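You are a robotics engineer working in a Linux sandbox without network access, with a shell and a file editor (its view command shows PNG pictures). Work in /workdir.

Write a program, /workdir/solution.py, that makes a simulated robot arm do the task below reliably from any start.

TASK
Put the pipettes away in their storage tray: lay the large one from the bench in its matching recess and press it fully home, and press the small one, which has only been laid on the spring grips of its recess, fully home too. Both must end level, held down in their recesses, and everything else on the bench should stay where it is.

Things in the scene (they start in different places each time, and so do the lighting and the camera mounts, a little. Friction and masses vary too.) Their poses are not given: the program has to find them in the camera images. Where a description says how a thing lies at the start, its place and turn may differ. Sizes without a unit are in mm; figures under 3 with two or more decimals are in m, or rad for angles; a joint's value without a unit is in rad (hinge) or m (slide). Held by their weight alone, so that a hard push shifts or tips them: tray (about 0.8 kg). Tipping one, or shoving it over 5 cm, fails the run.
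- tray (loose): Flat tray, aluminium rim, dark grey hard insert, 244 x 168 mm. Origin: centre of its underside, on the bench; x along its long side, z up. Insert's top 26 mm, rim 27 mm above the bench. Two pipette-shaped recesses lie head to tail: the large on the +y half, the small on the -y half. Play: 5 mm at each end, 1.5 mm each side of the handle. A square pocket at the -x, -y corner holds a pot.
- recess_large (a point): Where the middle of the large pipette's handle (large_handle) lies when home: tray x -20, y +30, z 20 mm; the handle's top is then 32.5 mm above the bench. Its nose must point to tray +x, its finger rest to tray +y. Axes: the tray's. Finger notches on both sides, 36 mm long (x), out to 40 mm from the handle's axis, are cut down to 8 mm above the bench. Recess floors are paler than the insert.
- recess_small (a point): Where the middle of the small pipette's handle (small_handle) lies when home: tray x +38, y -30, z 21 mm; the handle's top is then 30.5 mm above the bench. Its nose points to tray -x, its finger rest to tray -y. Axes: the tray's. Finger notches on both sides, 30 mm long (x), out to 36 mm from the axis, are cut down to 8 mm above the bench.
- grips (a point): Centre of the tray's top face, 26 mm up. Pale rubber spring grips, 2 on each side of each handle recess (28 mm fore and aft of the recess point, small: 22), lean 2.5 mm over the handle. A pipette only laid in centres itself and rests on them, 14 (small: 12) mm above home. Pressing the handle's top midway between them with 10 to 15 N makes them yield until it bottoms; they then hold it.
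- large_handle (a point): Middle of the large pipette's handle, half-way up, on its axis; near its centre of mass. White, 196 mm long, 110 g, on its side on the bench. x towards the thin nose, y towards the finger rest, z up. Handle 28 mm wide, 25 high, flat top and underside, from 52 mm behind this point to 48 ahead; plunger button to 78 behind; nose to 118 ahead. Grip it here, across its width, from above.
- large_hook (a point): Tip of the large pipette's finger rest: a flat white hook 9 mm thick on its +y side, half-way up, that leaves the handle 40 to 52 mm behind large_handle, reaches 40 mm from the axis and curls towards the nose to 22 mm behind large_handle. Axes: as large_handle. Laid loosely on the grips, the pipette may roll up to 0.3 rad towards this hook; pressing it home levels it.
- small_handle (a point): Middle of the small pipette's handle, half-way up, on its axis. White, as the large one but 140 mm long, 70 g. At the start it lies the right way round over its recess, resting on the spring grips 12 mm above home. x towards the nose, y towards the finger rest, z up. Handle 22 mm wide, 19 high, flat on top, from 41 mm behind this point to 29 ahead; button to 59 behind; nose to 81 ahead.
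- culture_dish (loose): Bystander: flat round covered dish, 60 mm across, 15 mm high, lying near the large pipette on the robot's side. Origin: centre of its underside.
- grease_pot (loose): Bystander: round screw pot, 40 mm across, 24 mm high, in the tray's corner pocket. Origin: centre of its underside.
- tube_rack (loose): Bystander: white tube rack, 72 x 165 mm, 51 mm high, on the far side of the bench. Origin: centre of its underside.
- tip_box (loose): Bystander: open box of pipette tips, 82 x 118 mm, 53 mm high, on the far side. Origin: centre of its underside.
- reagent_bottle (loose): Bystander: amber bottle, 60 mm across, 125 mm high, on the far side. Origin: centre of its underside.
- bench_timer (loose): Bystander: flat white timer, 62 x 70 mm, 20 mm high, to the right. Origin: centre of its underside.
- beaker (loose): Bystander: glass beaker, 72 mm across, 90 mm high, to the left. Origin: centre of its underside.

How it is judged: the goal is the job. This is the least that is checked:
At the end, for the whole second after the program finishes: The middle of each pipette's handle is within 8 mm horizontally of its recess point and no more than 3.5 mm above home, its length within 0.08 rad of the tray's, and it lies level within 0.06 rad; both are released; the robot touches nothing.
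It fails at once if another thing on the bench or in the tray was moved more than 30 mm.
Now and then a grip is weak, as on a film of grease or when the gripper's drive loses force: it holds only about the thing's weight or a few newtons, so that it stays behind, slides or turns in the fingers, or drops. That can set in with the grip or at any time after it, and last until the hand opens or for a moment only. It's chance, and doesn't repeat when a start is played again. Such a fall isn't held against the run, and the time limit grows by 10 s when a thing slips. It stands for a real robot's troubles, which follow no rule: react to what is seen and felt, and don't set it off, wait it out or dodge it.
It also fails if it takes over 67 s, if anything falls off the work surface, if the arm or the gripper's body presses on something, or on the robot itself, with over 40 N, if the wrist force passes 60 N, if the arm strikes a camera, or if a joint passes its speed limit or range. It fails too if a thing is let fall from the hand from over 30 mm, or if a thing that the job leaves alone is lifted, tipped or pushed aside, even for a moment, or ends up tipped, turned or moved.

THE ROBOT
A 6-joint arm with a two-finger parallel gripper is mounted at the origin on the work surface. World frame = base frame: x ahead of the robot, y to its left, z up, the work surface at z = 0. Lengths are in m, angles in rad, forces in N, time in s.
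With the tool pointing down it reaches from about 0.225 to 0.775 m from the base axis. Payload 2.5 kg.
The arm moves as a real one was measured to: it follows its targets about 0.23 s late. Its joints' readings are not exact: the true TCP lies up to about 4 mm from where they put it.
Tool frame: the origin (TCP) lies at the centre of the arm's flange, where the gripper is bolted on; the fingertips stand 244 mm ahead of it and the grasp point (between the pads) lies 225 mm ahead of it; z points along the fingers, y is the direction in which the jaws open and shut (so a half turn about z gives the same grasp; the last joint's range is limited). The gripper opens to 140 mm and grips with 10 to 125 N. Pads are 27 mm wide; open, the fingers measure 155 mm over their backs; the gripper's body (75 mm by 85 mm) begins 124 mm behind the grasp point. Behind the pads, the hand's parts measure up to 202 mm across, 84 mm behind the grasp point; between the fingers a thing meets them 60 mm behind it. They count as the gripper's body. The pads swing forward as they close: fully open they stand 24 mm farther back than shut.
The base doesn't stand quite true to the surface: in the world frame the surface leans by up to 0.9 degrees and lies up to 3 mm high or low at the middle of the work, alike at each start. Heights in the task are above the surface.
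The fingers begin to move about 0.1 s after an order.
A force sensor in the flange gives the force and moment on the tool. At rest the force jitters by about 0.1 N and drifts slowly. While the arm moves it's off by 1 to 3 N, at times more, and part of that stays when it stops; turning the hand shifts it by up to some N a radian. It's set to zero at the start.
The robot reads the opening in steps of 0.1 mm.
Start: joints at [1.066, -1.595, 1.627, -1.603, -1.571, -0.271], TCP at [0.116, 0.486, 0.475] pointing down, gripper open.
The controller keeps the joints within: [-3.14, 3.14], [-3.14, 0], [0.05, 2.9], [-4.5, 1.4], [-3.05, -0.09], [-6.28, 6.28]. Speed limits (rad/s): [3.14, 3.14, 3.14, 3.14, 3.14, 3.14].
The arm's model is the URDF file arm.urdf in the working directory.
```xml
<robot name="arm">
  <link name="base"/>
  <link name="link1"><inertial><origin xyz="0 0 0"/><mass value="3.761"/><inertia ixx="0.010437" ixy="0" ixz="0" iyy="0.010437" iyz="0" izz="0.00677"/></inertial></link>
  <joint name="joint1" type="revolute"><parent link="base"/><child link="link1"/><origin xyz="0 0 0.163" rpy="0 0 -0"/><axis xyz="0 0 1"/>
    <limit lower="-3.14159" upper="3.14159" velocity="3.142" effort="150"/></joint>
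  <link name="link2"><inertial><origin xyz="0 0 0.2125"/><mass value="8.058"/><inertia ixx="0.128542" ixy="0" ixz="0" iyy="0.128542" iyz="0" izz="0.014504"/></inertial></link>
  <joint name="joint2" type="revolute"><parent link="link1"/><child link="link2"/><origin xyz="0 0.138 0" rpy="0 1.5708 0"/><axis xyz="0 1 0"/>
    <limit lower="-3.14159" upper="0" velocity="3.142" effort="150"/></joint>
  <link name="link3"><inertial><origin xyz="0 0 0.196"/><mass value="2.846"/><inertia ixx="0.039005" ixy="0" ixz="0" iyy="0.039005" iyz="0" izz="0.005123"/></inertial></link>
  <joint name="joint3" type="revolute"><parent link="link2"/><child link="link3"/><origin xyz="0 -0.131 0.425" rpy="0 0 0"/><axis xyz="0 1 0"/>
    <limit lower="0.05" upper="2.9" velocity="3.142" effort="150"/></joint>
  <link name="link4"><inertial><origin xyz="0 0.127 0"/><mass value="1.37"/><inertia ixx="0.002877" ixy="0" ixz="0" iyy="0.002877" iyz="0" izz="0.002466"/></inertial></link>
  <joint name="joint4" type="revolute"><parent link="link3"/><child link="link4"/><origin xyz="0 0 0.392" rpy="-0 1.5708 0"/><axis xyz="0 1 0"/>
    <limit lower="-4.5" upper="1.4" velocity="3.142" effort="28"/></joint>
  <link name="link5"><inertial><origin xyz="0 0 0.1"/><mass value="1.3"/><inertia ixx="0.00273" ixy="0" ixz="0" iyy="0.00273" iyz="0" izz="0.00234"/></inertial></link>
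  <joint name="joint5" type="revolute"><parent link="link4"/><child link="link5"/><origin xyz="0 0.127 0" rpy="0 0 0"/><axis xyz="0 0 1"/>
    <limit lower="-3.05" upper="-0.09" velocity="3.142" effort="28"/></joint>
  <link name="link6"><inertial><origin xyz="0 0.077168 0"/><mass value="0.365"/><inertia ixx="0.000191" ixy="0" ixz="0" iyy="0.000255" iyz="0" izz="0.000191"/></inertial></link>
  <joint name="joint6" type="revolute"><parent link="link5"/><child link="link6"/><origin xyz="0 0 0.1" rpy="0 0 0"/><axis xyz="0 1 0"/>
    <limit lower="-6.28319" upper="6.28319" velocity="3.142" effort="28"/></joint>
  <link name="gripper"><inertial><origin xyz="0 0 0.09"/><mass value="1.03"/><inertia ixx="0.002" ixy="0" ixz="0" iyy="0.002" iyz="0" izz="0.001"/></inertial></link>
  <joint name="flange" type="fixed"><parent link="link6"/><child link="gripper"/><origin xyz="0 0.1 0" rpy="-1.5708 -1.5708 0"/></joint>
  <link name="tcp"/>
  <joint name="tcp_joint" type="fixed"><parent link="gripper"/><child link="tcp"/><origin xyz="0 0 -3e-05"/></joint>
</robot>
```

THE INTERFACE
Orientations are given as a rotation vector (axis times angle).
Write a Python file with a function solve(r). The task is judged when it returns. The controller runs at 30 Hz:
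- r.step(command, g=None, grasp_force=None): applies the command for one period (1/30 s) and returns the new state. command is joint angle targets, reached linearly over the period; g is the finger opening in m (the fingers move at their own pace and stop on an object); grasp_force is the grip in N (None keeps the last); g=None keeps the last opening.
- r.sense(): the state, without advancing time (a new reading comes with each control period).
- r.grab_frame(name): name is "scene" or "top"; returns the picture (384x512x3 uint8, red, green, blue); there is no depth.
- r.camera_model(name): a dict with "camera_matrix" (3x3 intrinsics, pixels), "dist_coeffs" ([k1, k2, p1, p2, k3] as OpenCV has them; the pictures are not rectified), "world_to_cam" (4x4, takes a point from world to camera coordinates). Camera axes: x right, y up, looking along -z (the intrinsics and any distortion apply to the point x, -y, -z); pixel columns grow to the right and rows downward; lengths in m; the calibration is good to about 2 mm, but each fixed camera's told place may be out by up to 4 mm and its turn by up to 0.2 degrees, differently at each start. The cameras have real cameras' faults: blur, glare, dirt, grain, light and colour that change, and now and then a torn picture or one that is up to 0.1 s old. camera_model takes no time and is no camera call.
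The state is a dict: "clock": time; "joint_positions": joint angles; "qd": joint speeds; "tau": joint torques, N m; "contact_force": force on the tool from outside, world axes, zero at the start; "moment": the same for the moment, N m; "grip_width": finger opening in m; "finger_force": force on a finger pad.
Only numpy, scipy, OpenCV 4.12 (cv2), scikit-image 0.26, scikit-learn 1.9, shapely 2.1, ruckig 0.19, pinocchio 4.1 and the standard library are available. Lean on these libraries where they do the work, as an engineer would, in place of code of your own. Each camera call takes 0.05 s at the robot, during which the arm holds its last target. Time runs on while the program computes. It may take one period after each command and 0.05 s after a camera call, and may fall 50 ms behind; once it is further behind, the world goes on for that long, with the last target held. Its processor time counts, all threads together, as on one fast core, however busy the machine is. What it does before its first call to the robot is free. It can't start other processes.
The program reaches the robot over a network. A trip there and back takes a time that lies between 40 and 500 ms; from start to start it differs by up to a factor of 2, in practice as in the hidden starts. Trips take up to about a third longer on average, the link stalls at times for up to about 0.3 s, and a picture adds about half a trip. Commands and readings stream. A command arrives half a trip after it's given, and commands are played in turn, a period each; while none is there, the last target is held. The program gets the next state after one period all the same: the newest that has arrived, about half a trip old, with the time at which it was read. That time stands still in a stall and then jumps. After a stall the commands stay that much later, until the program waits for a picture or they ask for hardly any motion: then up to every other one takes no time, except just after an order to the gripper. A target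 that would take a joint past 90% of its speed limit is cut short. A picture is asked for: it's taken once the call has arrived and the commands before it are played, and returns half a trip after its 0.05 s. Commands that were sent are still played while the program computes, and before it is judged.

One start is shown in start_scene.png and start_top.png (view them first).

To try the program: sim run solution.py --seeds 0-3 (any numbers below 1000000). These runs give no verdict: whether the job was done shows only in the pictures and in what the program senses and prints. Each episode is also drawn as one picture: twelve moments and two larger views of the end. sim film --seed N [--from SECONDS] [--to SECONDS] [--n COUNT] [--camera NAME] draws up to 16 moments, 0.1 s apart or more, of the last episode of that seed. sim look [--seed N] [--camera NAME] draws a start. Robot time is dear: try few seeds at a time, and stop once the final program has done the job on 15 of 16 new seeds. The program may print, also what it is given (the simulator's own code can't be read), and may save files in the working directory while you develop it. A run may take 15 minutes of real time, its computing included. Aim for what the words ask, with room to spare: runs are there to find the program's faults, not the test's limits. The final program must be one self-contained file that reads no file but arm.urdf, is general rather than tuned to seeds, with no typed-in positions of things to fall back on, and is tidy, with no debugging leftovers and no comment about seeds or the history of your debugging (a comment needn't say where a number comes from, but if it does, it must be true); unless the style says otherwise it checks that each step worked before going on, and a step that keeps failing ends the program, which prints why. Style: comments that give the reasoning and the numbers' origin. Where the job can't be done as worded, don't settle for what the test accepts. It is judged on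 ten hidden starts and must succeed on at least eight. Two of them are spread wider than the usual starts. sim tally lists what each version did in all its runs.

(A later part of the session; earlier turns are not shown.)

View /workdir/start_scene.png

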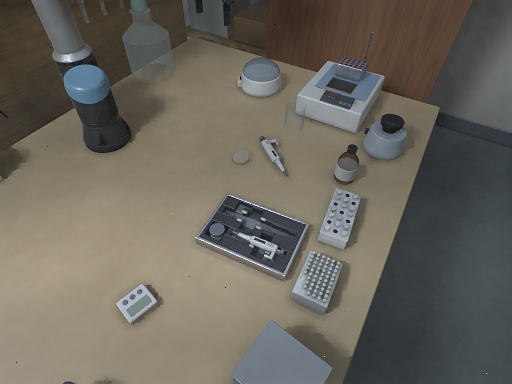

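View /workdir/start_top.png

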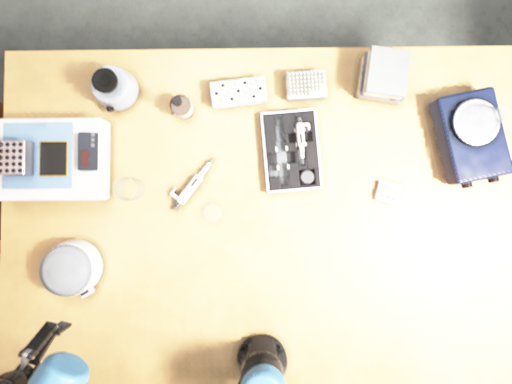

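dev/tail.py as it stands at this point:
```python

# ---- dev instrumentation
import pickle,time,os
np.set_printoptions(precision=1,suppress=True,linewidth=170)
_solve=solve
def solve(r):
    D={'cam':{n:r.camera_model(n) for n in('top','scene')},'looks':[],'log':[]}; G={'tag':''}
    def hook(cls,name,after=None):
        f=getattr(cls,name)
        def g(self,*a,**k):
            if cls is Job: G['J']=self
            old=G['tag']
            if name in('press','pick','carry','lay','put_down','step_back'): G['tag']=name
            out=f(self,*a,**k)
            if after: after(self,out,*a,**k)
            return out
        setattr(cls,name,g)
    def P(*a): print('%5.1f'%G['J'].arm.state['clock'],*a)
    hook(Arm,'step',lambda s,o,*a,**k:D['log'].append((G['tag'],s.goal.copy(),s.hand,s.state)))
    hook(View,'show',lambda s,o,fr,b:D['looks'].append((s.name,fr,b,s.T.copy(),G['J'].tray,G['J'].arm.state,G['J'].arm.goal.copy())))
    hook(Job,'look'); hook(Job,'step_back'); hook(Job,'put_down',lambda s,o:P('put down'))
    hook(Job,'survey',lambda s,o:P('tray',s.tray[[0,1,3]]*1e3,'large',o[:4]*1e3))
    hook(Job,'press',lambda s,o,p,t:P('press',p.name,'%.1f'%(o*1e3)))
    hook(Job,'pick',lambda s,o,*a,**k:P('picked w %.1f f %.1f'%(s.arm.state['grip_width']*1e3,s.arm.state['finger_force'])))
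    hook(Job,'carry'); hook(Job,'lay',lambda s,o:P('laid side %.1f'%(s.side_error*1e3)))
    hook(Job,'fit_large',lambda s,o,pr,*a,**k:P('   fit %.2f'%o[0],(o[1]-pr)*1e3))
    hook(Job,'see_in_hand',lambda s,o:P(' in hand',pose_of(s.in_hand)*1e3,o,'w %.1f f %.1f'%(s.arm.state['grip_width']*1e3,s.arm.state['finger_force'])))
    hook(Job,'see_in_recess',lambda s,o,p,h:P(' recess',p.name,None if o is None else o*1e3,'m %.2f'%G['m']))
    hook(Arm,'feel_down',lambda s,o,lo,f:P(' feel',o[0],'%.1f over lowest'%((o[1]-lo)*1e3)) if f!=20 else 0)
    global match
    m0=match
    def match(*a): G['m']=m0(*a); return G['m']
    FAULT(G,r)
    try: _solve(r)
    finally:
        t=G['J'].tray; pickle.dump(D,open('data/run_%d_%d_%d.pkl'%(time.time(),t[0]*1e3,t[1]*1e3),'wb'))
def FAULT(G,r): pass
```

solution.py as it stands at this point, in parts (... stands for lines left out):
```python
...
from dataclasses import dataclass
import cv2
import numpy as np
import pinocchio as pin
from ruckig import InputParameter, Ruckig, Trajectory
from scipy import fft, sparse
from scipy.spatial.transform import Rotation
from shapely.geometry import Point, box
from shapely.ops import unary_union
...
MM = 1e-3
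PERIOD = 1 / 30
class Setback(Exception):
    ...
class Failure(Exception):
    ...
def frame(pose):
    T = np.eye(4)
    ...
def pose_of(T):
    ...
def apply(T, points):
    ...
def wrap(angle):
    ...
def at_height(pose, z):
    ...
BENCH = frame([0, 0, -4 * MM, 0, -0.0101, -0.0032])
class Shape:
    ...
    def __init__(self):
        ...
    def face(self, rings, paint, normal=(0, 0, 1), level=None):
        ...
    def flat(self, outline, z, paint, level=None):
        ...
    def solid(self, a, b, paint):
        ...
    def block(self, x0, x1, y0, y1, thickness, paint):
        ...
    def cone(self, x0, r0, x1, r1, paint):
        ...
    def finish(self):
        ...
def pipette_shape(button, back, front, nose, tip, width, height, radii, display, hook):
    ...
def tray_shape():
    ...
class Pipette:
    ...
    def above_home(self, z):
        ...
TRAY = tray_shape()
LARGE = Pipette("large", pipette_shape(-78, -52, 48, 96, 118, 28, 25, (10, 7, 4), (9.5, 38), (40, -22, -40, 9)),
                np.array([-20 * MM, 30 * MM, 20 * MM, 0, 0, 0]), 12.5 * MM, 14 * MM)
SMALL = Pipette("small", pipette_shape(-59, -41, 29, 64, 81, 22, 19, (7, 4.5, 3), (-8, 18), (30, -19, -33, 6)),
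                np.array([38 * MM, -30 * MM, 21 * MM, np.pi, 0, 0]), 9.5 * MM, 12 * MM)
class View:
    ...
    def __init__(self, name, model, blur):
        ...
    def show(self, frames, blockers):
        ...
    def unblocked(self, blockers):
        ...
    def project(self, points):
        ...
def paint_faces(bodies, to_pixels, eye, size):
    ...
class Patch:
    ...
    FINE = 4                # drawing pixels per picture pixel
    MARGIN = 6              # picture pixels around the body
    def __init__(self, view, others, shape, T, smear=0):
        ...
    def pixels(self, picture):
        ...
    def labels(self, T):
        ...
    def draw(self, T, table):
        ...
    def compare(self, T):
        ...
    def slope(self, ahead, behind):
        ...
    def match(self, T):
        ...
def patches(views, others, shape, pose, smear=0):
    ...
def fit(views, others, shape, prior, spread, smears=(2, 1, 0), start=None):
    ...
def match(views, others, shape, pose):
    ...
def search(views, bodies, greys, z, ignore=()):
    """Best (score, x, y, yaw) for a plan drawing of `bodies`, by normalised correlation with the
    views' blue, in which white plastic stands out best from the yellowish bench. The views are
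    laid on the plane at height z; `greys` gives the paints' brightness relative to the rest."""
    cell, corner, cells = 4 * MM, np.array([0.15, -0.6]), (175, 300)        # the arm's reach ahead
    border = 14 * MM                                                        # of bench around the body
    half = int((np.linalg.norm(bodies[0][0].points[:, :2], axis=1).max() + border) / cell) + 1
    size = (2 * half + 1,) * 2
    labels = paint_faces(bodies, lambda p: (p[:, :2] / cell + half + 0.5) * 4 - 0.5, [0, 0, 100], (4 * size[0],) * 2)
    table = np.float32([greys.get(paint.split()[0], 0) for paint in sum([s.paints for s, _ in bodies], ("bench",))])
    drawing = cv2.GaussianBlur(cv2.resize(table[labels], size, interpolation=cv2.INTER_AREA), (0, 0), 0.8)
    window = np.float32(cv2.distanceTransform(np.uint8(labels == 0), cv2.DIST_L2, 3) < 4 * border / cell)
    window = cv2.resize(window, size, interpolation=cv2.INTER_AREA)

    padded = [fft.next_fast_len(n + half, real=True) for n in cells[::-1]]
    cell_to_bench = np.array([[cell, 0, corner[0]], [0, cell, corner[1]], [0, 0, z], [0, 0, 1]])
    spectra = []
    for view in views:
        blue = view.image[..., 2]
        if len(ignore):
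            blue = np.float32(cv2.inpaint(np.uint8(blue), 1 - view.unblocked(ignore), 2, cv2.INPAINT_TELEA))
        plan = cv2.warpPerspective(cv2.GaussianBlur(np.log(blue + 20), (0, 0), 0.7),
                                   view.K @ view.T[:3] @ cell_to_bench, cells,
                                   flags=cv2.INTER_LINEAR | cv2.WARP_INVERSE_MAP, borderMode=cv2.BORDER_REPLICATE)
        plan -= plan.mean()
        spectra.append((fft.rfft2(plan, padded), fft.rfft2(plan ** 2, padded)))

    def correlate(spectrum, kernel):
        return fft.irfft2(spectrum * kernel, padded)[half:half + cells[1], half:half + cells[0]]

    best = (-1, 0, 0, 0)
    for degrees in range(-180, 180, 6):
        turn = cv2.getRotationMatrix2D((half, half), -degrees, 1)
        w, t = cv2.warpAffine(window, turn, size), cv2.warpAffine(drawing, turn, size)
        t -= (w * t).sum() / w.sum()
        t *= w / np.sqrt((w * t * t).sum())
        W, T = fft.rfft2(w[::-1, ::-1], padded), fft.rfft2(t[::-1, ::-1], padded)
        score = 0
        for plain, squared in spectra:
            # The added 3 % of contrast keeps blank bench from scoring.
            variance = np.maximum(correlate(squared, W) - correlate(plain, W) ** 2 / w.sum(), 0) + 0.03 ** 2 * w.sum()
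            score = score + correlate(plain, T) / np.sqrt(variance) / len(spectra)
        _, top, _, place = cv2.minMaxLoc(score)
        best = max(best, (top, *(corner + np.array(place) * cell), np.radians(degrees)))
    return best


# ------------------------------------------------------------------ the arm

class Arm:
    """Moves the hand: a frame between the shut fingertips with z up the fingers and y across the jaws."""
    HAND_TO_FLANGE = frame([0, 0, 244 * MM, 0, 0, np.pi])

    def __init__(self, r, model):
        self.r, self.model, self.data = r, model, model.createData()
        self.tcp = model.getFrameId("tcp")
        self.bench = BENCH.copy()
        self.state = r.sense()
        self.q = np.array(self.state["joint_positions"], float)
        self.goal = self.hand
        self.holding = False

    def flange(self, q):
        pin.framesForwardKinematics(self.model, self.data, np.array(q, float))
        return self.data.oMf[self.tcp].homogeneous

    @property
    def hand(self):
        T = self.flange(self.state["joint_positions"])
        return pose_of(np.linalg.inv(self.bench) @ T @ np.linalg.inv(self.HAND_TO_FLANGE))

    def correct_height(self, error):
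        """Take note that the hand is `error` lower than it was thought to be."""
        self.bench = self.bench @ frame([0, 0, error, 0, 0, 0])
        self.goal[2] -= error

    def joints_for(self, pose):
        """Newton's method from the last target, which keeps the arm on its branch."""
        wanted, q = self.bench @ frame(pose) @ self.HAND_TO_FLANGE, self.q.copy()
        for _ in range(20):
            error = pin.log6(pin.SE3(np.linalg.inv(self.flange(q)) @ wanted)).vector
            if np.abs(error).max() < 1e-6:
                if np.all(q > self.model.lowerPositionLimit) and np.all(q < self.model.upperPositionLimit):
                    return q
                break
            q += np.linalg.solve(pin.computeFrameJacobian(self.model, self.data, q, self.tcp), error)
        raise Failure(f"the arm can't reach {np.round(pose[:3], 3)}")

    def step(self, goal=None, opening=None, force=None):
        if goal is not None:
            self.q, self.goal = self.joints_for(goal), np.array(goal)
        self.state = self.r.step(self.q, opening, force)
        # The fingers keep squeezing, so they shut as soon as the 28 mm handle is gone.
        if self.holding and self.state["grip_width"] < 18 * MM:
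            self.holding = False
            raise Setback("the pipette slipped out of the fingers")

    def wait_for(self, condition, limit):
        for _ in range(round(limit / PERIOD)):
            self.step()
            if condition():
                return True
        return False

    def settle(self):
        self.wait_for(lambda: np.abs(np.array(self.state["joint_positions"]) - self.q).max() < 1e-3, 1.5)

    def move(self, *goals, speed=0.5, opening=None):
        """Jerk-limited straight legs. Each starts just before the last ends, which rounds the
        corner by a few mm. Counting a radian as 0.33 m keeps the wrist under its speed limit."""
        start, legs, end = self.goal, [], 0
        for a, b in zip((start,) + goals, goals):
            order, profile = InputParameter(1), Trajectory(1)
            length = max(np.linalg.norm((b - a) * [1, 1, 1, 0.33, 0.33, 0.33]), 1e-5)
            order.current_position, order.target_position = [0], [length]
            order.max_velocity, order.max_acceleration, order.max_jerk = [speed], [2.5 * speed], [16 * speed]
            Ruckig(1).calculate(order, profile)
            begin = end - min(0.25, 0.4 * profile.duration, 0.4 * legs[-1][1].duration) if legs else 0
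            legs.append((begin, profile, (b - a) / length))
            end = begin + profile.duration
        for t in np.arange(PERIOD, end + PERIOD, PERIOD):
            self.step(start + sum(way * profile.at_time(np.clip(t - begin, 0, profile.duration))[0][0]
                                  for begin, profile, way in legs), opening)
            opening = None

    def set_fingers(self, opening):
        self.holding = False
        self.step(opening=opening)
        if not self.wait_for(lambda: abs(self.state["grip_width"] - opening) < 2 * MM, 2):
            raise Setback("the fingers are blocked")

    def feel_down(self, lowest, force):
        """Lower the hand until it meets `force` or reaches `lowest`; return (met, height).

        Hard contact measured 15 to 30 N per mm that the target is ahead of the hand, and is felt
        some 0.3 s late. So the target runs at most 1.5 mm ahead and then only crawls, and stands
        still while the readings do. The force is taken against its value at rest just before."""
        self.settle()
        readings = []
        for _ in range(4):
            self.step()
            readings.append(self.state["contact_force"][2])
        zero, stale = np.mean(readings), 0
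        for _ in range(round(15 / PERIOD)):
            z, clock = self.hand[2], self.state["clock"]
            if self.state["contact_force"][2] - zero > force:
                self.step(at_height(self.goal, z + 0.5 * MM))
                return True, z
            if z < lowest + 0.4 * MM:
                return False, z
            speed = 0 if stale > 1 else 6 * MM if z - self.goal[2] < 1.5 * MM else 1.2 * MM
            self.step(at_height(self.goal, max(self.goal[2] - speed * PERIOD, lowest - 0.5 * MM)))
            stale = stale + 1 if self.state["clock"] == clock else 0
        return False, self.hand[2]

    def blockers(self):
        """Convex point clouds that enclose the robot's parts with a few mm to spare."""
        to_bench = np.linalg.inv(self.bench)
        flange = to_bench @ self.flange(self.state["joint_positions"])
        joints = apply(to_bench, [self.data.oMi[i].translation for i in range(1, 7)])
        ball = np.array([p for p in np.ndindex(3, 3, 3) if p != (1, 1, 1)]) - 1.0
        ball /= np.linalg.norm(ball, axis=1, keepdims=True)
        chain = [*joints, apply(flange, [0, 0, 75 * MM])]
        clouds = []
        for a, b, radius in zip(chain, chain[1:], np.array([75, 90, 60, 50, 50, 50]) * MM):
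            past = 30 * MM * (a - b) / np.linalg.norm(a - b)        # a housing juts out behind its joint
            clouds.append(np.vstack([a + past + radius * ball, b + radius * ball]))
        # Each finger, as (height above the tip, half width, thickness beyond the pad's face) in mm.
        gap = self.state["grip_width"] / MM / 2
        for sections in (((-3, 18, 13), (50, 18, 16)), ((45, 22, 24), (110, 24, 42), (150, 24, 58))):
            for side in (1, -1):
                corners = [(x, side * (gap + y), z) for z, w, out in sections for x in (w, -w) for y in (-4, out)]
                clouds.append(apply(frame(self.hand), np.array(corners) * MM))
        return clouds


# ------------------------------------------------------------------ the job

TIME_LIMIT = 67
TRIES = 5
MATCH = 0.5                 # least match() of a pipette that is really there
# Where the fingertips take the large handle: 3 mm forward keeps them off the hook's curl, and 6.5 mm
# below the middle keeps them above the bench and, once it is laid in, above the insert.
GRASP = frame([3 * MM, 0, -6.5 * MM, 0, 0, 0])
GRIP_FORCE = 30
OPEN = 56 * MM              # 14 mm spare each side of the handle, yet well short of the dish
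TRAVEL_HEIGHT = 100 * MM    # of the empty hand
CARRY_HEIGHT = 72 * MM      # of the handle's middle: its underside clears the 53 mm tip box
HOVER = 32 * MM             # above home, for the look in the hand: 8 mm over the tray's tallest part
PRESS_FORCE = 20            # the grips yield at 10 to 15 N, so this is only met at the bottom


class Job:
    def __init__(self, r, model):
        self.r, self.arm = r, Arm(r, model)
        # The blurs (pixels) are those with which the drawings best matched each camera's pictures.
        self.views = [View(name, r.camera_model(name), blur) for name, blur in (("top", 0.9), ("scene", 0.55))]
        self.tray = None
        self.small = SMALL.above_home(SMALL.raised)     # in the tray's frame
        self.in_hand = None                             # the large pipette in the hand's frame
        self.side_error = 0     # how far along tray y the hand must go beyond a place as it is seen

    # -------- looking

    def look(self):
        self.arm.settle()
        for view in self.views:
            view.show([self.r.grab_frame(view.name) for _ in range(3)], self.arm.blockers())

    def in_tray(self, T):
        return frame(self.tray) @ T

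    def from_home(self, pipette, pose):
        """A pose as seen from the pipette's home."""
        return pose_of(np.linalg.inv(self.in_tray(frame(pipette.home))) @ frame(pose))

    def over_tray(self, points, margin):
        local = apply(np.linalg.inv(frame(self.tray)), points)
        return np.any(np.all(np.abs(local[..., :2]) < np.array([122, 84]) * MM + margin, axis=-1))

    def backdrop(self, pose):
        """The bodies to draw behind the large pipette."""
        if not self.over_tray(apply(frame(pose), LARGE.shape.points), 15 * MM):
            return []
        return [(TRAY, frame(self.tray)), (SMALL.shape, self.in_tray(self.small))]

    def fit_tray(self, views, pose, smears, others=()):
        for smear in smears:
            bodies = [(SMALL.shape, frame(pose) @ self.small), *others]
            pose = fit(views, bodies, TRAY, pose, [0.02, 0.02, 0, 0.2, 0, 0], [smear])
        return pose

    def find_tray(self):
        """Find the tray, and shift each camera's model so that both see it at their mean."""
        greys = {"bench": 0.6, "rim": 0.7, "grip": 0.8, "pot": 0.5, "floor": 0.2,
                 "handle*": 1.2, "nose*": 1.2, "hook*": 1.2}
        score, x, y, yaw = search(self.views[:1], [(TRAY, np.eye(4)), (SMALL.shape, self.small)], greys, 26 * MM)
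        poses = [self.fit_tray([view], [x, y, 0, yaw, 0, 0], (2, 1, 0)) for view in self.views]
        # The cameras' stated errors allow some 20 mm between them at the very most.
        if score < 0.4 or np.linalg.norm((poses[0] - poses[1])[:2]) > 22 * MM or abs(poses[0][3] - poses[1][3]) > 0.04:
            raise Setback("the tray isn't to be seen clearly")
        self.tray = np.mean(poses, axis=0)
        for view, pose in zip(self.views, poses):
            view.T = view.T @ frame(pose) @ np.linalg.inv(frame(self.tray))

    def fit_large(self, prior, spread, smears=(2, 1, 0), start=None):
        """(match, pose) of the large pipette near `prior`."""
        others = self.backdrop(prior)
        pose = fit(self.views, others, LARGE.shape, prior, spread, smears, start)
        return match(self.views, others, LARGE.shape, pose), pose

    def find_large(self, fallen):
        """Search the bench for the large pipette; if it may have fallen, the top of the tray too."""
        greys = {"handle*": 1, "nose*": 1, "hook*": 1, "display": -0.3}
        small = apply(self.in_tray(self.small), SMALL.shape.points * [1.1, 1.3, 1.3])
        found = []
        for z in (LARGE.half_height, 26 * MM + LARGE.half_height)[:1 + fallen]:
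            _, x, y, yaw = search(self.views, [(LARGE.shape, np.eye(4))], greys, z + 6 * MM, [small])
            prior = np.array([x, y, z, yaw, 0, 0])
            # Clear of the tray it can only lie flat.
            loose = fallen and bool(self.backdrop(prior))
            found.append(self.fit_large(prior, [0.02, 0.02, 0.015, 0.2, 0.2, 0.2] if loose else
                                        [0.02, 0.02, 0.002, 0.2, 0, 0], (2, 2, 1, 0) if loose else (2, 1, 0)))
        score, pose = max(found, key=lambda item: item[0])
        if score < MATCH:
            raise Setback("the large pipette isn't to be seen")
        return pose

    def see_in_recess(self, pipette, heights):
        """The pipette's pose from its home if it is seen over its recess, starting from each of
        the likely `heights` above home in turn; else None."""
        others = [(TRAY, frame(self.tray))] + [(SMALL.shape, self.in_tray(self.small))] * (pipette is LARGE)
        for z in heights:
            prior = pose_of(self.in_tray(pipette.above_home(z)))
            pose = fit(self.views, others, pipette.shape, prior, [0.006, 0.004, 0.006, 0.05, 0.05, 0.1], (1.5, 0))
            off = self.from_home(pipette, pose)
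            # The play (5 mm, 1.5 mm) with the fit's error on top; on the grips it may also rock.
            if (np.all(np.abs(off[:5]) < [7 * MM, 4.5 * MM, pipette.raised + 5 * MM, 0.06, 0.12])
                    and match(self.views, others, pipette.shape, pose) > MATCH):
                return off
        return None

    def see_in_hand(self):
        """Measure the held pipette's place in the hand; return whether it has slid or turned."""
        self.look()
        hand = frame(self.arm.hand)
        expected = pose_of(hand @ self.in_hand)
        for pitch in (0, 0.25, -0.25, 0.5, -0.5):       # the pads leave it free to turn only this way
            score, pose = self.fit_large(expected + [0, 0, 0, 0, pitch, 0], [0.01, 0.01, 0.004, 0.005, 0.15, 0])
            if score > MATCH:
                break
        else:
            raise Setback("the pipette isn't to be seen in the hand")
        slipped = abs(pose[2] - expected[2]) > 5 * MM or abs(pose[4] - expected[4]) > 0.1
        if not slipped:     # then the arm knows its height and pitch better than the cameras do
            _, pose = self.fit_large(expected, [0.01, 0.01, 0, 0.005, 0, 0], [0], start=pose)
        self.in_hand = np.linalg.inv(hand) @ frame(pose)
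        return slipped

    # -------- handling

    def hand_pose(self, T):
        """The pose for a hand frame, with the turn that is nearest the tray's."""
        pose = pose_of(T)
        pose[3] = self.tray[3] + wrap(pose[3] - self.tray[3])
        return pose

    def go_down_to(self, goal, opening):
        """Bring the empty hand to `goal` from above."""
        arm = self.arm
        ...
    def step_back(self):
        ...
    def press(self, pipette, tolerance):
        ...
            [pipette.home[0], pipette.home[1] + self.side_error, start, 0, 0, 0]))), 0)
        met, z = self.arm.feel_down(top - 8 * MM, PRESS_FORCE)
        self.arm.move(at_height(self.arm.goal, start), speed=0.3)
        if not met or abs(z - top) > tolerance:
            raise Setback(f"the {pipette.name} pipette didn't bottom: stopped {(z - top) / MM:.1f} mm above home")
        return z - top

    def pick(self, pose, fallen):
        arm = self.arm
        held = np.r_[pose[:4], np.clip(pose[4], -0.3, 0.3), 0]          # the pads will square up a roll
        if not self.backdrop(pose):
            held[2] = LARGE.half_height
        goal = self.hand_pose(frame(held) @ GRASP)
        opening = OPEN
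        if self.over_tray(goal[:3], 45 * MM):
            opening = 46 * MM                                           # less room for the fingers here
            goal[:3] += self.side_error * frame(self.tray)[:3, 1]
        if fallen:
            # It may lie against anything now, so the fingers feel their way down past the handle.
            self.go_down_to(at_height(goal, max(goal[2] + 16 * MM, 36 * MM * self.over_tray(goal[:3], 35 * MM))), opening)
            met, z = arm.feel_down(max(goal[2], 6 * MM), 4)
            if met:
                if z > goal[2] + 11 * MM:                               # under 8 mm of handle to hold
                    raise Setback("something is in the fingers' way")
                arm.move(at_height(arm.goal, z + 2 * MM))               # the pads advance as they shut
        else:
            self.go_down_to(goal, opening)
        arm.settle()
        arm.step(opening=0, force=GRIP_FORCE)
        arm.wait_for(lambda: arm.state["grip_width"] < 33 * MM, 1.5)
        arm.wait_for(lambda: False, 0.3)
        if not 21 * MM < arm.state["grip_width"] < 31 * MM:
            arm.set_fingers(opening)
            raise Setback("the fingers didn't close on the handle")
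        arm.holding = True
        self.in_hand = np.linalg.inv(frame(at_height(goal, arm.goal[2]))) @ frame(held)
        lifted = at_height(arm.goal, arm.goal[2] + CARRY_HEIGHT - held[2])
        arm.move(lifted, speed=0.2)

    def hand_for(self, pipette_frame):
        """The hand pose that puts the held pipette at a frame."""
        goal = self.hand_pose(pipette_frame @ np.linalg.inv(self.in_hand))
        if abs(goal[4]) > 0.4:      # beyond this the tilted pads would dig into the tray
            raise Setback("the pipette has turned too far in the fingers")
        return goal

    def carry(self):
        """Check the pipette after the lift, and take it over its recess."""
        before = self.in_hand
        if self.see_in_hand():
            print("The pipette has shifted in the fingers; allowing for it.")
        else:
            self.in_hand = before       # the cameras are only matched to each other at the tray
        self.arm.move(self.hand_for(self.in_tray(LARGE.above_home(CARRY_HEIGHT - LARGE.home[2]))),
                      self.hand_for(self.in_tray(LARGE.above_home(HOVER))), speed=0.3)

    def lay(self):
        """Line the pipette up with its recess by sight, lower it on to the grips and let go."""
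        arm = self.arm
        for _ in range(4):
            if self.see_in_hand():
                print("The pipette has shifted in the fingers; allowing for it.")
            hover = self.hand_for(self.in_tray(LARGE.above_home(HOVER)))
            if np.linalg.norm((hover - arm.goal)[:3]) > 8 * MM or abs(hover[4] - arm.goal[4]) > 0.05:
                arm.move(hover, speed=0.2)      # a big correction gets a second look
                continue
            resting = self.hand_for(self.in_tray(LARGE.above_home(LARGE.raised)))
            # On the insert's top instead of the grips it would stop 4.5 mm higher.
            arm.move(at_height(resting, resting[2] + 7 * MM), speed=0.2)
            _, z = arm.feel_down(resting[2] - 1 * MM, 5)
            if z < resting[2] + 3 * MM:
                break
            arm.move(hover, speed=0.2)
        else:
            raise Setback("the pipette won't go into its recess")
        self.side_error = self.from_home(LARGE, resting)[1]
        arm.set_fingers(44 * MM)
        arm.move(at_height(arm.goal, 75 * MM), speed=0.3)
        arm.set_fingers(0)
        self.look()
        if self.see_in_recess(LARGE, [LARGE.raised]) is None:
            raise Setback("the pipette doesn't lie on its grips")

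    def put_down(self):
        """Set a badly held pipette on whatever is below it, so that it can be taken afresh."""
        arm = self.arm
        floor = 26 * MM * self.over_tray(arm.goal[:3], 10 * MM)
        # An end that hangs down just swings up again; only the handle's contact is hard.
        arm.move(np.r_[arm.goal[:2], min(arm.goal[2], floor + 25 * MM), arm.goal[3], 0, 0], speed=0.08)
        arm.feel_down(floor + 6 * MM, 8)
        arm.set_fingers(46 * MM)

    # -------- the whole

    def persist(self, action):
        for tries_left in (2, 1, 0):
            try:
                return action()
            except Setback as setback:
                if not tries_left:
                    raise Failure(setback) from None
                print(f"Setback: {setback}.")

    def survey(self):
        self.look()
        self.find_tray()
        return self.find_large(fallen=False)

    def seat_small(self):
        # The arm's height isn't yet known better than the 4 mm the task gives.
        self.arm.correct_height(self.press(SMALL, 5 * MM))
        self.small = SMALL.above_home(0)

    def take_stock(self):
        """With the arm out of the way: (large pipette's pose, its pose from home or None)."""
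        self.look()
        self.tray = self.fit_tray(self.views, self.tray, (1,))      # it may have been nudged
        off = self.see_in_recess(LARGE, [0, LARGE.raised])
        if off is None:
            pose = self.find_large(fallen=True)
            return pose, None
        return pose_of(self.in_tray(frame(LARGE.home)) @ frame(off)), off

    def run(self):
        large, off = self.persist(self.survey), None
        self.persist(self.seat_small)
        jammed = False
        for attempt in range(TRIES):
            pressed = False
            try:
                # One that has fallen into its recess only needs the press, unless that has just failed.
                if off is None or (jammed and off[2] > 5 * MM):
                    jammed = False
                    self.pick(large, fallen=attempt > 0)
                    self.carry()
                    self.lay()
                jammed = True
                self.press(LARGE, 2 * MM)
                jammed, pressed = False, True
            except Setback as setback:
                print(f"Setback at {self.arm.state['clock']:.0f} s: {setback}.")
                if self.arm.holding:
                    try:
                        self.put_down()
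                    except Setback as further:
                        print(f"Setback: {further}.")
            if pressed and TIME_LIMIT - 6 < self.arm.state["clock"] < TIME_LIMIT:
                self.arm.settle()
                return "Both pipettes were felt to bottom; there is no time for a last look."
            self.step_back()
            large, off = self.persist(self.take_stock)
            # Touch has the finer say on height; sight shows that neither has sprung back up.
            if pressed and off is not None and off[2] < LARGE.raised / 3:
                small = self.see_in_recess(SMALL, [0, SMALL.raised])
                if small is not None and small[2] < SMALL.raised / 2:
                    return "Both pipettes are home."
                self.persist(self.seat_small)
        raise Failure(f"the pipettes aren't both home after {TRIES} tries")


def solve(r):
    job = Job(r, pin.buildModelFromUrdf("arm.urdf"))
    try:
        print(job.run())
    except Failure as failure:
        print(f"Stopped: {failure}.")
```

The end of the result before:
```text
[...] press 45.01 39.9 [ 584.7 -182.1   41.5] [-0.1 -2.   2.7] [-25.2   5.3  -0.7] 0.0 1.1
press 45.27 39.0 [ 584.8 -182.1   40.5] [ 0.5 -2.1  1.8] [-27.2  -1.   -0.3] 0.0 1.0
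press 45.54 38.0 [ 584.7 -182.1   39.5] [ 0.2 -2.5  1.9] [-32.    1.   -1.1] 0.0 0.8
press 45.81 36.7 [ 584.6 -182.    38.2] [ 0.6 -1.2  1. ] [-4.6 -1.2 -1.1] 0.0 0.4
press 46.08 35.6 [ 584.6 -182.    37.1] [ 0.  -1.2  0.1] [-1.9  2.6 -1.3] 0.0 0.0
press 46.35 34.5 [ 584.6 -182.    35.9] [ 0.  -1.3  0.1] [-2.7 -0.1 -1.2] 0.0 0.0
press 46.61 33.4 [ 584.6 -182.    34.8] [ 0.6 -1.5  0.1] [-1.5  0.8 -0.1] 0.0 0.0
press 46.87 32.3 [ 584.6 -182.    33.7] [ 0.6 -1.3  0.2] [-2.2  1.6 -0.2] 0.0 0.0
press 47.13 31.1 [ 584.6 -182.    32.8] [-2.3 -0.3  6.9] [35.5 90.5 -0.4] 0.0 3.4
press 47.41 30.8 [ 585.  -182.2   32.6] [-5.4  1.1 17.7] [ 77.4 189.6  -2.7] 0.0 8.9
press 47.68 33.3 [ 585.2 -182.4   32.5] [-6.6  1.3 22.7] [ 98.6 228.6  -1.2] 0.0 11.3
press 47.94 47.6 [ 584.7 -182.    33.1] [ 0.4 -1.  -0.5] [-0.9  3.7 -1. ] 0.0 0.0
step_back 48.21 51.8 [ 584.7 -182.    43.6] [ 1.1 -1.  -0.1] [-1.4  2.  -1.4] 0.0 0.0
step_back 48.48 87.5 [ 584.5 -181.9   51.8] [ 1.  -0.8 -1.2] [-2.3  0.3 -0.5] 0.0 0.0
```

```bash
cd /workdir; python - <<'E'
s=open('solution.py').read()
def rep(a,b,new):
    global s
    i=s.index(a); j=s.index(b,i); s=s[:i]+new+s[j:]
rep("MATCH = 0.5 ","GRIP_FORCE",'''MATCH = 0.45                # match() gave 0.64 and up on a pipette, and under 0.3 where there was none
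# Where the fingertips take the large handle: 2 mm forward keeps them further from the hook's curl, and
# 6.5 mm below the middle keeps them above the bench and, once it is laid in, above the insert.
GRASP_AHEAD, GRASP_DEPTH = 2 * MM, 6.5 * MM
''')
s=s.replace('''        self.side_error = 0 ''','''        self.shifted = False                            # whether it has slid or turned there
        self.side_error = 0 ''')
rep("            prior = np.array([x, y, z, yaw, 0, 0])","        score, pose = max(found",'''            spread = [0.02, 0.02, 0.015, 0.2, 0.2, 0.2] if fallen else [0.02, 0.02, 0.002, 0.2, 0, 0]
            found.append(self.fit_large(np.array([x, y, z, yaw, 0, 0]), spread, (2, 2, 1, 0) if fallen else (2, 1, 0)))
''')
rep("    def see_in_hand(self):","    # -------- handling",'''    def see_in_hand(self):
        """The held pipette's frame in the hand's, as the cameras see it."""
        self.look()
        hand = frame(self.arm.hand)
        expected = pose_of(hand @ self.in_hand)
        score = -1
        for pitch in (0, 0.25, -0.25, 0.5, -0.5):       # the pads leave it free to turn only this way
            trial = self.fit_large(expected + [0, 0, 0, 0, pitch, 0], [0.01, 0.01, 0.004, 0.005, 0.15, 0])
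            if trial[0] > score:
                score, pose = trial
            if score > 0.65:
                break
        if score < MATCH:
            raise Setback("the pipette isn't to be seen in the hand")
        # The limits lie just above the fit's own error in height and pitch.
        if not self.shifted and (abs(pose[2] - expected[2]) > 5 * MM or abs(pose[4] - expected[4]) > 0.1):
            print("The pipette has shifted in the fingers; allowing for it.")
            self.shifted = True
        if not self.shifted:    # then the arm knows its height and pitch better than the cameras do
            _, pose = self.fit_large(expected, [0.01, 0.01, 0, 0.005, 0, 0], [0], start=pose)
        return np.linalg.inv(hand) @ frame(pose)

''')
rep("    def pick(self","    def hand_for(",'''    def plan_grasp(self, held, opening):
        """(Hand pose, height of what is under the fingers) for the pipette at pose `held`. Where the
        tray keeps the fingers from getting well down the handle, places nearer the nose are tried."""
        options = []
        for ahead in GRASP_AHEAD + np.array([0, 9, 18, 27]) * MM:
            T = frame(held) @ frame([ahead, 0, -GRASP_DEPTH, 0, 0, 0])
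            backs = [(x, y, 0) for x in (-14 * MM, 14 * MM) for y in (-opening / 2 - 8 * MM, opening / 2 + 8 * MM)]
            floor = 27 * MM * self.over_tray(apply(T, backs), 4 * MM)
            options.append((max(floor - T[2, 3] - 3 * MM, 0), ahead, self.hand_pose(T), floor))
        return min(options, key=lambda option: option[:2])[2:]

    def pick(self, pose, known_clear):
        """Grip and lift the large pipette. Unless the place is `known_clear`, it may lie against
        anything, so the fingers open less and feel their way down past the handle."""
        arm = self.arm
        # Heights and tilts within the fit's error mean it lies flat; the pads will square up a roll.
        held = np.r_[pose[:2], pose[2] if pose[2] > LARGE.half_height + 5 * MM else LARGE.half_height,
                     pose[3], np.clip(pose[4], -0.3, 0.3) * (abs(pose[4]) > 0.07), 0]
        opening = OPEN if known_clear else 48 * MM
        goal, floor = self.plan_grasp(held, opening)
        if known_clear:
            self.go_down_to(goal, opening)
        else:
            # On the tray, the small pipette and the pot stand 4 mm above the rim.
            self.go_down_to(at_height(goal, max(goal[2] + 18 * MM, floor + 7 * MM)), opening)
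            met, z = arm.feel_down(max(goal[2], floor + 2 * MM), 4)
            if met:
                if z > goal[2] + 11 * MM:                               # under 8 mm of handle to hold
                    raise Setback("something is in the fingers' way")
                arm.move(at_height(arm.goal, z + 2 * MM))               # the pads advance as they shut
        arm.settle()
        arm.step(opening=0, force=GRIP_FORCE)
        arm.wait_for(lambda: arm.state["grip_width"] < 33 * MM, 1.5)
        arm.wait_for(lambda: False, 0.25)
        if not 21 * MM < arm.state["grip_width"] < 31 * MM:
            arm.set_fingers(opening)
            raise Setback("the fingers didn't close on the handle")
        arm.holding, self.shifted = True, False
        self.in_hand = np.linalg.inv(frame(arm.goal)) @ frame(held)
        arm.move(at_height(arm.goal, arm.goal[2] + CARRY_HEIGHT - held[2]), speed=0.2)

''')
rep("        before = self.in_hand","        self.arm.move(self.hand_for(self.in_tray(LARGE.above_home(CARRY",'''        seen = self.see_in_hand()
        if self.shifted:        # otherwise the fine measure waits for the tray, where the cameras are matched
            self.in_hand = seen
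''')
s=s.replace("LARGE.above_home(HOVER))), speed=0.3)","LARGE.above_home(HOVER))), speed=0.35)")
rep("    def lay(self):","        self.side_error = self.from_home",'''    def line_up(self):
        """Measure the hovering pipette against the tray. A big correction gets another look."""
        arm = self.arm
        for _ in range(3):
            self.in_hand = self.see_in_hand()
            hover = self.hand_for(self.in_tray(LARGE.above_home(HOVER)))
            if np.linalg.norm((hover - arm.goal)[:3]) < 12 * MM and abs(hover[4] - arm.goal[4]) < 0.08:
                return hover
            arm.move(hover, speed=0.2)
        raise Setback("the pipette keeps moving in the fingers")

    def lay(self):
        """Lower the pipette on to its grips and let go."""
        arm = self.arm
        for last_try in (False, True):
            hover = self.line_up()
            resting = self.hand_for(self.in_tray(LARGE.above_home(LARGE.raised)))
            doubt = 3 * MM * self.shifted       # its height in the hand is then only known by sight
            # On the insert's top instead of the grips it would stop 4.5 mm higher.
            arm.move(at_height(hover, (hover[2] + resting[2]) / 2 + 4 * MM),
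                     at_height(resting, resting[2] + 7 * MM + doubt), speed=0.2)
            _, z = arm.feel_down(resting[2] - 0.5 * MM - doubt, 5)
            if z < resting[2] + 3 * MM + doubt or last_try:
                break
            arm.move(hover, speed=0.2)
''')
rep("    def put_down(self):","def solve(r)",'''    def put_down(self):
        """Set a badly held pipette on whatever is below it, so that it can be taken afresh."""
        arm = self.arm
        arm.holding = False
        floor = 26 * MM * self.over_tray(arm.goal[:3], 10 * MM)
        # An end that hangs down just swings up again; only the handle's contact is hard.
        arm.move(np.r_[arm.goal[:2], min(arm.goal[2], floor + 22 * MM), arm.goal[3], 0, 0], speed=0.08)
        arm.feel_down(floor + 8 * MM, 8)
        arm.set_fingers(46 * MM)

    # -------- the whole

    def persist(self, action, *arguments):
        for tries_left in (2, 1, 0):
            try:
                return action(*arguments)
            except Setback as setback:
                if not tries_left:
                    raise Failure(setback) from None
                print(f"Setback: {setback}.")

    def survey(self):
        self.look()
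        self.find_tray()
        return self.find_large(fallen=False)

    def look_afresh(self):
        self.look()
        self.tray = self.fit_tray(self.views, self.tray, [1])       # it may have been nudged

    def relocate_large(self):
        """(The large pipette's pose, its height above home if it is over its recess or else None)."""
        self.look_afresh()
        off = self.see_in_recess(LARGE, [LARGE.raised, 0])
        if off is None:
            return self.find_large(fallen=True), None
        return pose_of(self.in_tray(frame(LARGE.home)) @ frame(off)), off[2]

    def seat_small(self):
        # Until now the arm's height is only known to the task's 4 mm.
        self.arm.correct_height(self.persist(self.press, SMALL, 5 * MM))
        self.small = SMALL.above_home(0)

    def seat_large(self, first_pose):
        pose, height, jammed = first_pose, None, False
        for tries_left in reversed(range(TRIES)):
            try:
                # One that has fallen into its recess only needs the press, unless that has just failed.
                if height is None or (jammed and height > 5 * MM):
                    jammed = False
                    self.pick(pose, known_clear=np.all(np.abs(pose - first_pose)[:4] < [0.01, 0.01, 0.006, 0.15]))
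                    self.carry()
                    self.lay()
                jammed = True
                self.press(LARGE, 2 * MM)
                return
            except Setback as setback:
                print(f"Setback at {self.arm.state['clock']:.0f} s: {setback}.")
                if self.arm.holding:
                    self.put_down()
                self.step_back()
                if not tries_left:
                    raise Failure(f"the large pipette isn't home after {TRIES} tries") from None
            pose, height = self.persist(self.relocate_large)

    def confirm(self):
        """Touch has had the finer say on height; sight shows that neither has sprung back up."""
        if self.arm.state["clock"] > TIME_LIMIT - 6:
            self.arm.settle()
            return "Both pipettes were felt to bottom; there is no time for a last look."
        self.step_back()
        self.look_afresh()
        for pipette in (LARGE, SMALL):
            off = self.see_in_recess(pipette, [0, pipette.raised])
            if off is None:
                raise Setback(f"the {pipette.name} pipette isn't to be seen in its recess")
            if off[2] > 5 * MM:
                self.press(pipette, 2 * MM)
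                raise Setback(f"the {pipette.name} pipette had come up again")
        return "Both pipettes are home."

    def run(self):
        large = self.persist(self.survey)
        self.seat_small()
        self.seat_large(large)
        return self.persist(self.confirm)


''')
s=s.replace("except Failure as failure:\n        print(f\"Stopped: {failure}.\")","except (Failure, Setback) as reason:\n        print(f\"Stopped: {reason}.\")")
open('solution.py','w').write(s)
t=open('dev/tail.py').read()
t=t.replace("pose_of(s.in_hand)*1e3,o,","pose_of(o)*1e3,s.shifted,")
open('dev/tail.py','w').write(t)
E
cat > dev/mkfault.py <<'E'
import sys
base=open('/workdir/solution.py').read()+open('/workdir/dev/tail.py').read()
drop='''
def FAULT(G,r):
    c=Job.carry; n=[0]
    def carry(s):
        n[0]+=1
        if n[0]>1: return c(s)
        p=np.array(%s,float); A=s.arm
        A.move(s.hand_for(s.in_tray(frame(at_height(p,.072)))),s.hand_for(s.in_tray(frame(p))),speed=.35); A.settle()
        A.set_fingers(.05); A.move(at_height(A.goal,.08)); raise Setback('staged drop')
    Job.carry=carry
'''
tilt='''
def FAULT(G,r):
    pg=Job.plan_grasp; pk=Job.pick; n=[0]
    def plan(s,held,o):
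        g,f=pg(s,held,o); n[0]+=1
        if n[0]==1: g=g+[0,0,.005,0,%s,0]
        return g,f
    def pick(s,*a,**k):
        pk(s,*a,**k)
        if n[0]==1:
            s.in_hand=frame([-.002,0,.0065,0,0,0]); s.arm.move(s.arm.goal*[1,1,1,1,0,0])
    Job.plan_grasp=plan; Job.pick=pick
'''
F={'rim':drop%[-.03,.10,.046,-.9,0,0],'top':drop%[-.01,.025,.05,-.45,0,0],'long':drop%[-.009,.031,.04,0,0,0],'tilt':tilt%-.27,'rim2':drop%[-.03,-.095,.046,-.7,0,0],'tilt2':tilt%.33}
for k,v in F.items(): open(f'/workdir/dev/f_{k}.py','w').write(base+v)
open('/workdir/dev/dbg.py','w').write(base)
E
python dev/mkfault.py; (sim run dev/f_rim.py --seeds 7 > /tmp/a 2>&1; sim run dev/f_top.py --seeds 8 >/tmp/b 2>&1; sim run dev/f_long.py --seeds 9 >/tmp/c 2>&1; sim run dev/f_tilt.py --seeds 11 >/tmp/d 2>&1); cat /tmp/a /tmp/b /tmp/c /tmp/d
```

```text
seed 7: ran (59.1 s, 3.95 s of it while the program computed)
  peaks (forces smoothed over 0.04 s; joint_speed as a share of its limit): {'wrist_N': 26.57, 'joint_speed': 0.49}
  printed:
      0.0    fit 0.75 [ 1.6  0.1 -0.4 34.6  0.   0. ]
      0.0 tray [ 496.9 -113.6 -190.1] large [ 547.6  180.1   12.1 -803.1]
     10.9 press small -0.4
    Setback at 15 s: the pipette slipped out of the fingers.
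     17.2  recess large None m 0.13
     17.2    fit 0.75 [  2.5   2.5  -1.8  34.   25.6 -54.6]
     17.2    fit 0.74 [ -4.7  20.6 -24.5  19.2 -25.5 -44. ]
     22.9 picked w 25.8 f 29.7
    Setback at 26 s: staged drop.
     27.8  recess large None m -0.00
     27.8    fit 0.41 [   5.1    2.7    3.2   19.    61.4 -135.1]
     27.8    fit 0.54 [   4.2    1.2   -9.2  -12.8 -196.4 -161.2]
     35.4  feel False 0.4 over lowest
     36.9 picked w 25.7 f 31.1
     37.4    fit 0.50 [ -2.3  -1.9   1.4  -0.8 -99.6   0. ]
     37.4    fit 0.43 [ -4.    0.8   0.1  -0.1 -56.3   0. ]
     37.4    fit 0.51 [-0.8 -4.3  1.  -0.9 77.8  0. ]
     37.4    fit 0.32 [ -0.1  -3.   -1.2  -0.8 -33.    0. ]
     37.4    fit 0.40 [ -3.5  -4.6  -0.5  -0.2 -44.8   0. ]
    The pipette has shifted in the fingers; allowing for it.
     37.4  in hand [  -8.4   -3.1    3.5   -0.9 -172.2   -0.2] True w 25.7 f 31.1
     41.1    fit 0.83 [-4.  -2.5  1.  -0.7 64.3  0. ]
     41.1  in hand [ -12.    -6.4    3.9   -1.6 -107.9   -0. ] True w 25.7 f 31.1
     45.2  feel True 8.2 over lowest
     46.6  recess large [ -0.9  -0.7  15.6 -24.6   5.4   8.2] m 0.81
     46.6 laid side 6.4
     54.2 press large 0.1
     56.3  recess large [ -3.2  -0.3  -0.6  -7.5   5.3 -61.7] m 0.89
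     56.3  recess small [ -1.    0.6   0.1 -11.9 -11.7  32. ] m 0.91
    Both pipettes are home.
seed 7 drawn, picture: /workdir/pics/film_15_7.png
1 run
seed 8: ran (57.86 s, 2.98 s of it while the program computed)
  peaks (forces smoothed over 0.04 s; joint_speed as a share of its limit): {'wrist_N': 22.7, 'joint_speed': 0.41}
  printed:
      0.0    fit 0.75 [-2.4  1.  -0.7 45.4  0.   0. ]
      0.0 tray [529.4 189.3 200.9] large [  563.6  -223.     11.8 -1734.8]
     10.5 press small -0.6
     15.5 picked w 26.0 f 29.7
    Setback at 20 s: staged drop.
     21.9  recess large None m -0.13
     21.9    fit 0.58 [  1.2   3.4   7.6  86.3 -60.8  86.1]
     21.9    fit 0.76 [  2.2   2.2  -0.9 -12.1 -33.  205.1]
     29.9  feel False 0.4 over lowest
     31.3 picked w 26.1 f 31.6
     31.7    fit 0.77 [-2.1 -4.1  1.5 -1.8  9.   0. ]
     31.7    fit 0.80 [-2.  -4.3  0.  -2.5  0.   0. ]
     31.7  in hand [-3.  -4.6  7.  -2.5  0.   0. ] False w 26.1 f 31.6
     34.5    fit 0.12 [-1.9 -4.5  0.7 -0.7  1.4  0. ]
     34.5    fit 0.18 [  -2.4   -4.6   -0.6   -0.3 -229.4    0. ]
     34.5    fit 0.08 [ -1.4  -4.9   2.   -0.9 226.9   0. ]
     34.5    fit 0.61 [  -3.8   -6.6   -0.2    0.6 -206.1    0. ]
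     34.5    fit 0.04 [-2.  -4.3  1.4 -0.7 35.4  0. ]
    The pipette has shifted in the fingers; allowing for it.
     34.5  in hand [ -7.   -5.7   6.8   0.6 293.9  -0. ] True w 26.1 f 31.6
     37.4    fit 0.72 [   2.9   -1.     1.7   -0.8 -216.8    0. ]
     37.4  in hand [-4.  -7.3  7.7 -0.1 77.1 -0.2] True w 26.1 f 31.6
     39.8    fit 0.84 [ -1.    0.    0.3  -3.6 -43.2   0. ]
     39.8  in hand [-4.9 -7.   8.1 -3.8 33.9 -0.5] True w 26.1 f 31.6
     44.3  feel True 3.3 over lowest
     45.8  recess large [  -1.4    0.7   11.3    0.8   -1.3 -113.4] m 0.83
     45.8 laid side 7.1
     53.2 press large 0.3
     55.4  recess large [ -0.1   1.9  -0.9   4.1   7.4 -69.5] m 0.83
     55.4  recess small [ -1.1  -1.7   0.4 -11.4   2.4  55.7] m 0.88
    Both pipettes are home.
seed 8 drawn, picture: /workdir/pics/film_16_8.png
1 run
seed 9: ran (53.77 s, 3.04 s of it while the program computed)
  peaks (forces smoothed over 0.04 s; joint_speed as a share of its limit): {'wrist_N': 26.6, 'joint_speed': 0.56}
  printed:
      0.0    fit 0.62 [ 5.3 -0.1  0.2  3.4  0.   0. ]
      0.0 tray [ 444.2 -208.9  195.5] large [  595.3    71.9    12.7 -1358. ]
     11.3 press small -0.4
     16.1 picked w 25.8 f 30.2
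    Setback at 20 s: staged drop.
     22.1  recess large None m 0.62
     22.1    fit 0.84 [  3.8   1.1  15.8 -14.6   2.8 223.2]
     22.1    fit 0.86 [ -2.9   0.9  -4.3 -17.1  18.5   9.6]
     31.0  feel False 0.4 over lowest
     32.4 picked w 25.6 f 31.6
     32.9    fit 0.85 [ 0.5 -0.2  1.  -0.5 25.1  0. ]
     32.9    fit 0.84 [ 0.6 -0.4  0.  -0.6  0.   0. ]
     32.9  in hand [-1.4 -0.5  5.7 -0.6 -0.   0. ] False w 25.6 f 31.6
     35.4    fit 0.69 [ 2.1  2.1  1.1 -0.1 49.4  0. ]
     35.4    fit 0.74 [ 1.1  1.2  0.  -0.9  0.   0. ]
     35.4  in hand [-0.6  1.   5.7 -0.9 -0.   0. ] False w 25.6 f 31.6
     40.0  feel False 0.3 over lowest
     41.6  recess large [ -0.9  -0.4  13.7 -16.2  -5.   45.7] m 0.83
     41.6 laid side -1.0
     49.2 press large 0.1
     51.1  recess large [ -0.9  -1.    2.2  -0.9   6.2 -60.8] m 0.89
     51.1  recess small [ -0.2   0.6   2.4 -17.   -3.4  44.1] m 0.88
    Both pipettes are home.
seed 9 drawn, picture: /workdir/pics/film_17_9.png
1 run
seed 11: ran (41.83 s, 1.19 s of it while the program computed)
  peaks (forces smoothed over 0.04 s; joint_speed as a share of its limit): {'wrist_N': 22.44, 'joint_speed': 0.42}
  printed:
      0.0    fit 0.66 [ 2.1  1.4 -0.4 10.6  0.   0. ]
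      0.0 tray [ 587.   167.6 -328.7] large [  432.1   -10.6    12.1 -1664.9]
     10.6 press small -0.6
     15.0 picked w 25.6 f 30.0
     16.5    fit 0.66 [ -2.4  -0.8  -0.6  -0.1 187.8   0. ]
    The pipette has shifted in the fingers; allowing for it.
     16.5  in hand [ -1.   -2.3   5.9  -0.1 187.8   0. ] True w 25.6 f 30.0
     20.3    fit 0.80 [ -7.9  -2.   -2.    0.1 103.7   0. ]
     20.3  in hand [ -8.   -6.8   5.1   0.1 291.5   0. ] True w 25.6 f 30.0
     22.6    fit 0.76 [-0.6  1.5 -1.5 -1.6 -1.2  0. ]
     22.6  in hand [ -9.5  -5.6   4.   -1.6 290.3  -0.4] True w 25.6 f 30.0
     27.5  feel False 0.3 over lowest
     29.1  recess large [ -0.6   0.9   9.5   4.2  -7.4 -20.4] m 0.81
     29.1 laid side 5.6
     37.0 press large 0.2
     39.3  recess large [ -0.4   0.9  -1.6   2.7  16.3 -64.8] m 0.89
     39.3  recess small [-2.1 -1.  -1.  -9.7 -1.2 19.5] m 0.89
    Both pipettes are home.
seed 11 drawn, picture: /workdir/pics/film_18_11.png
1 run
```

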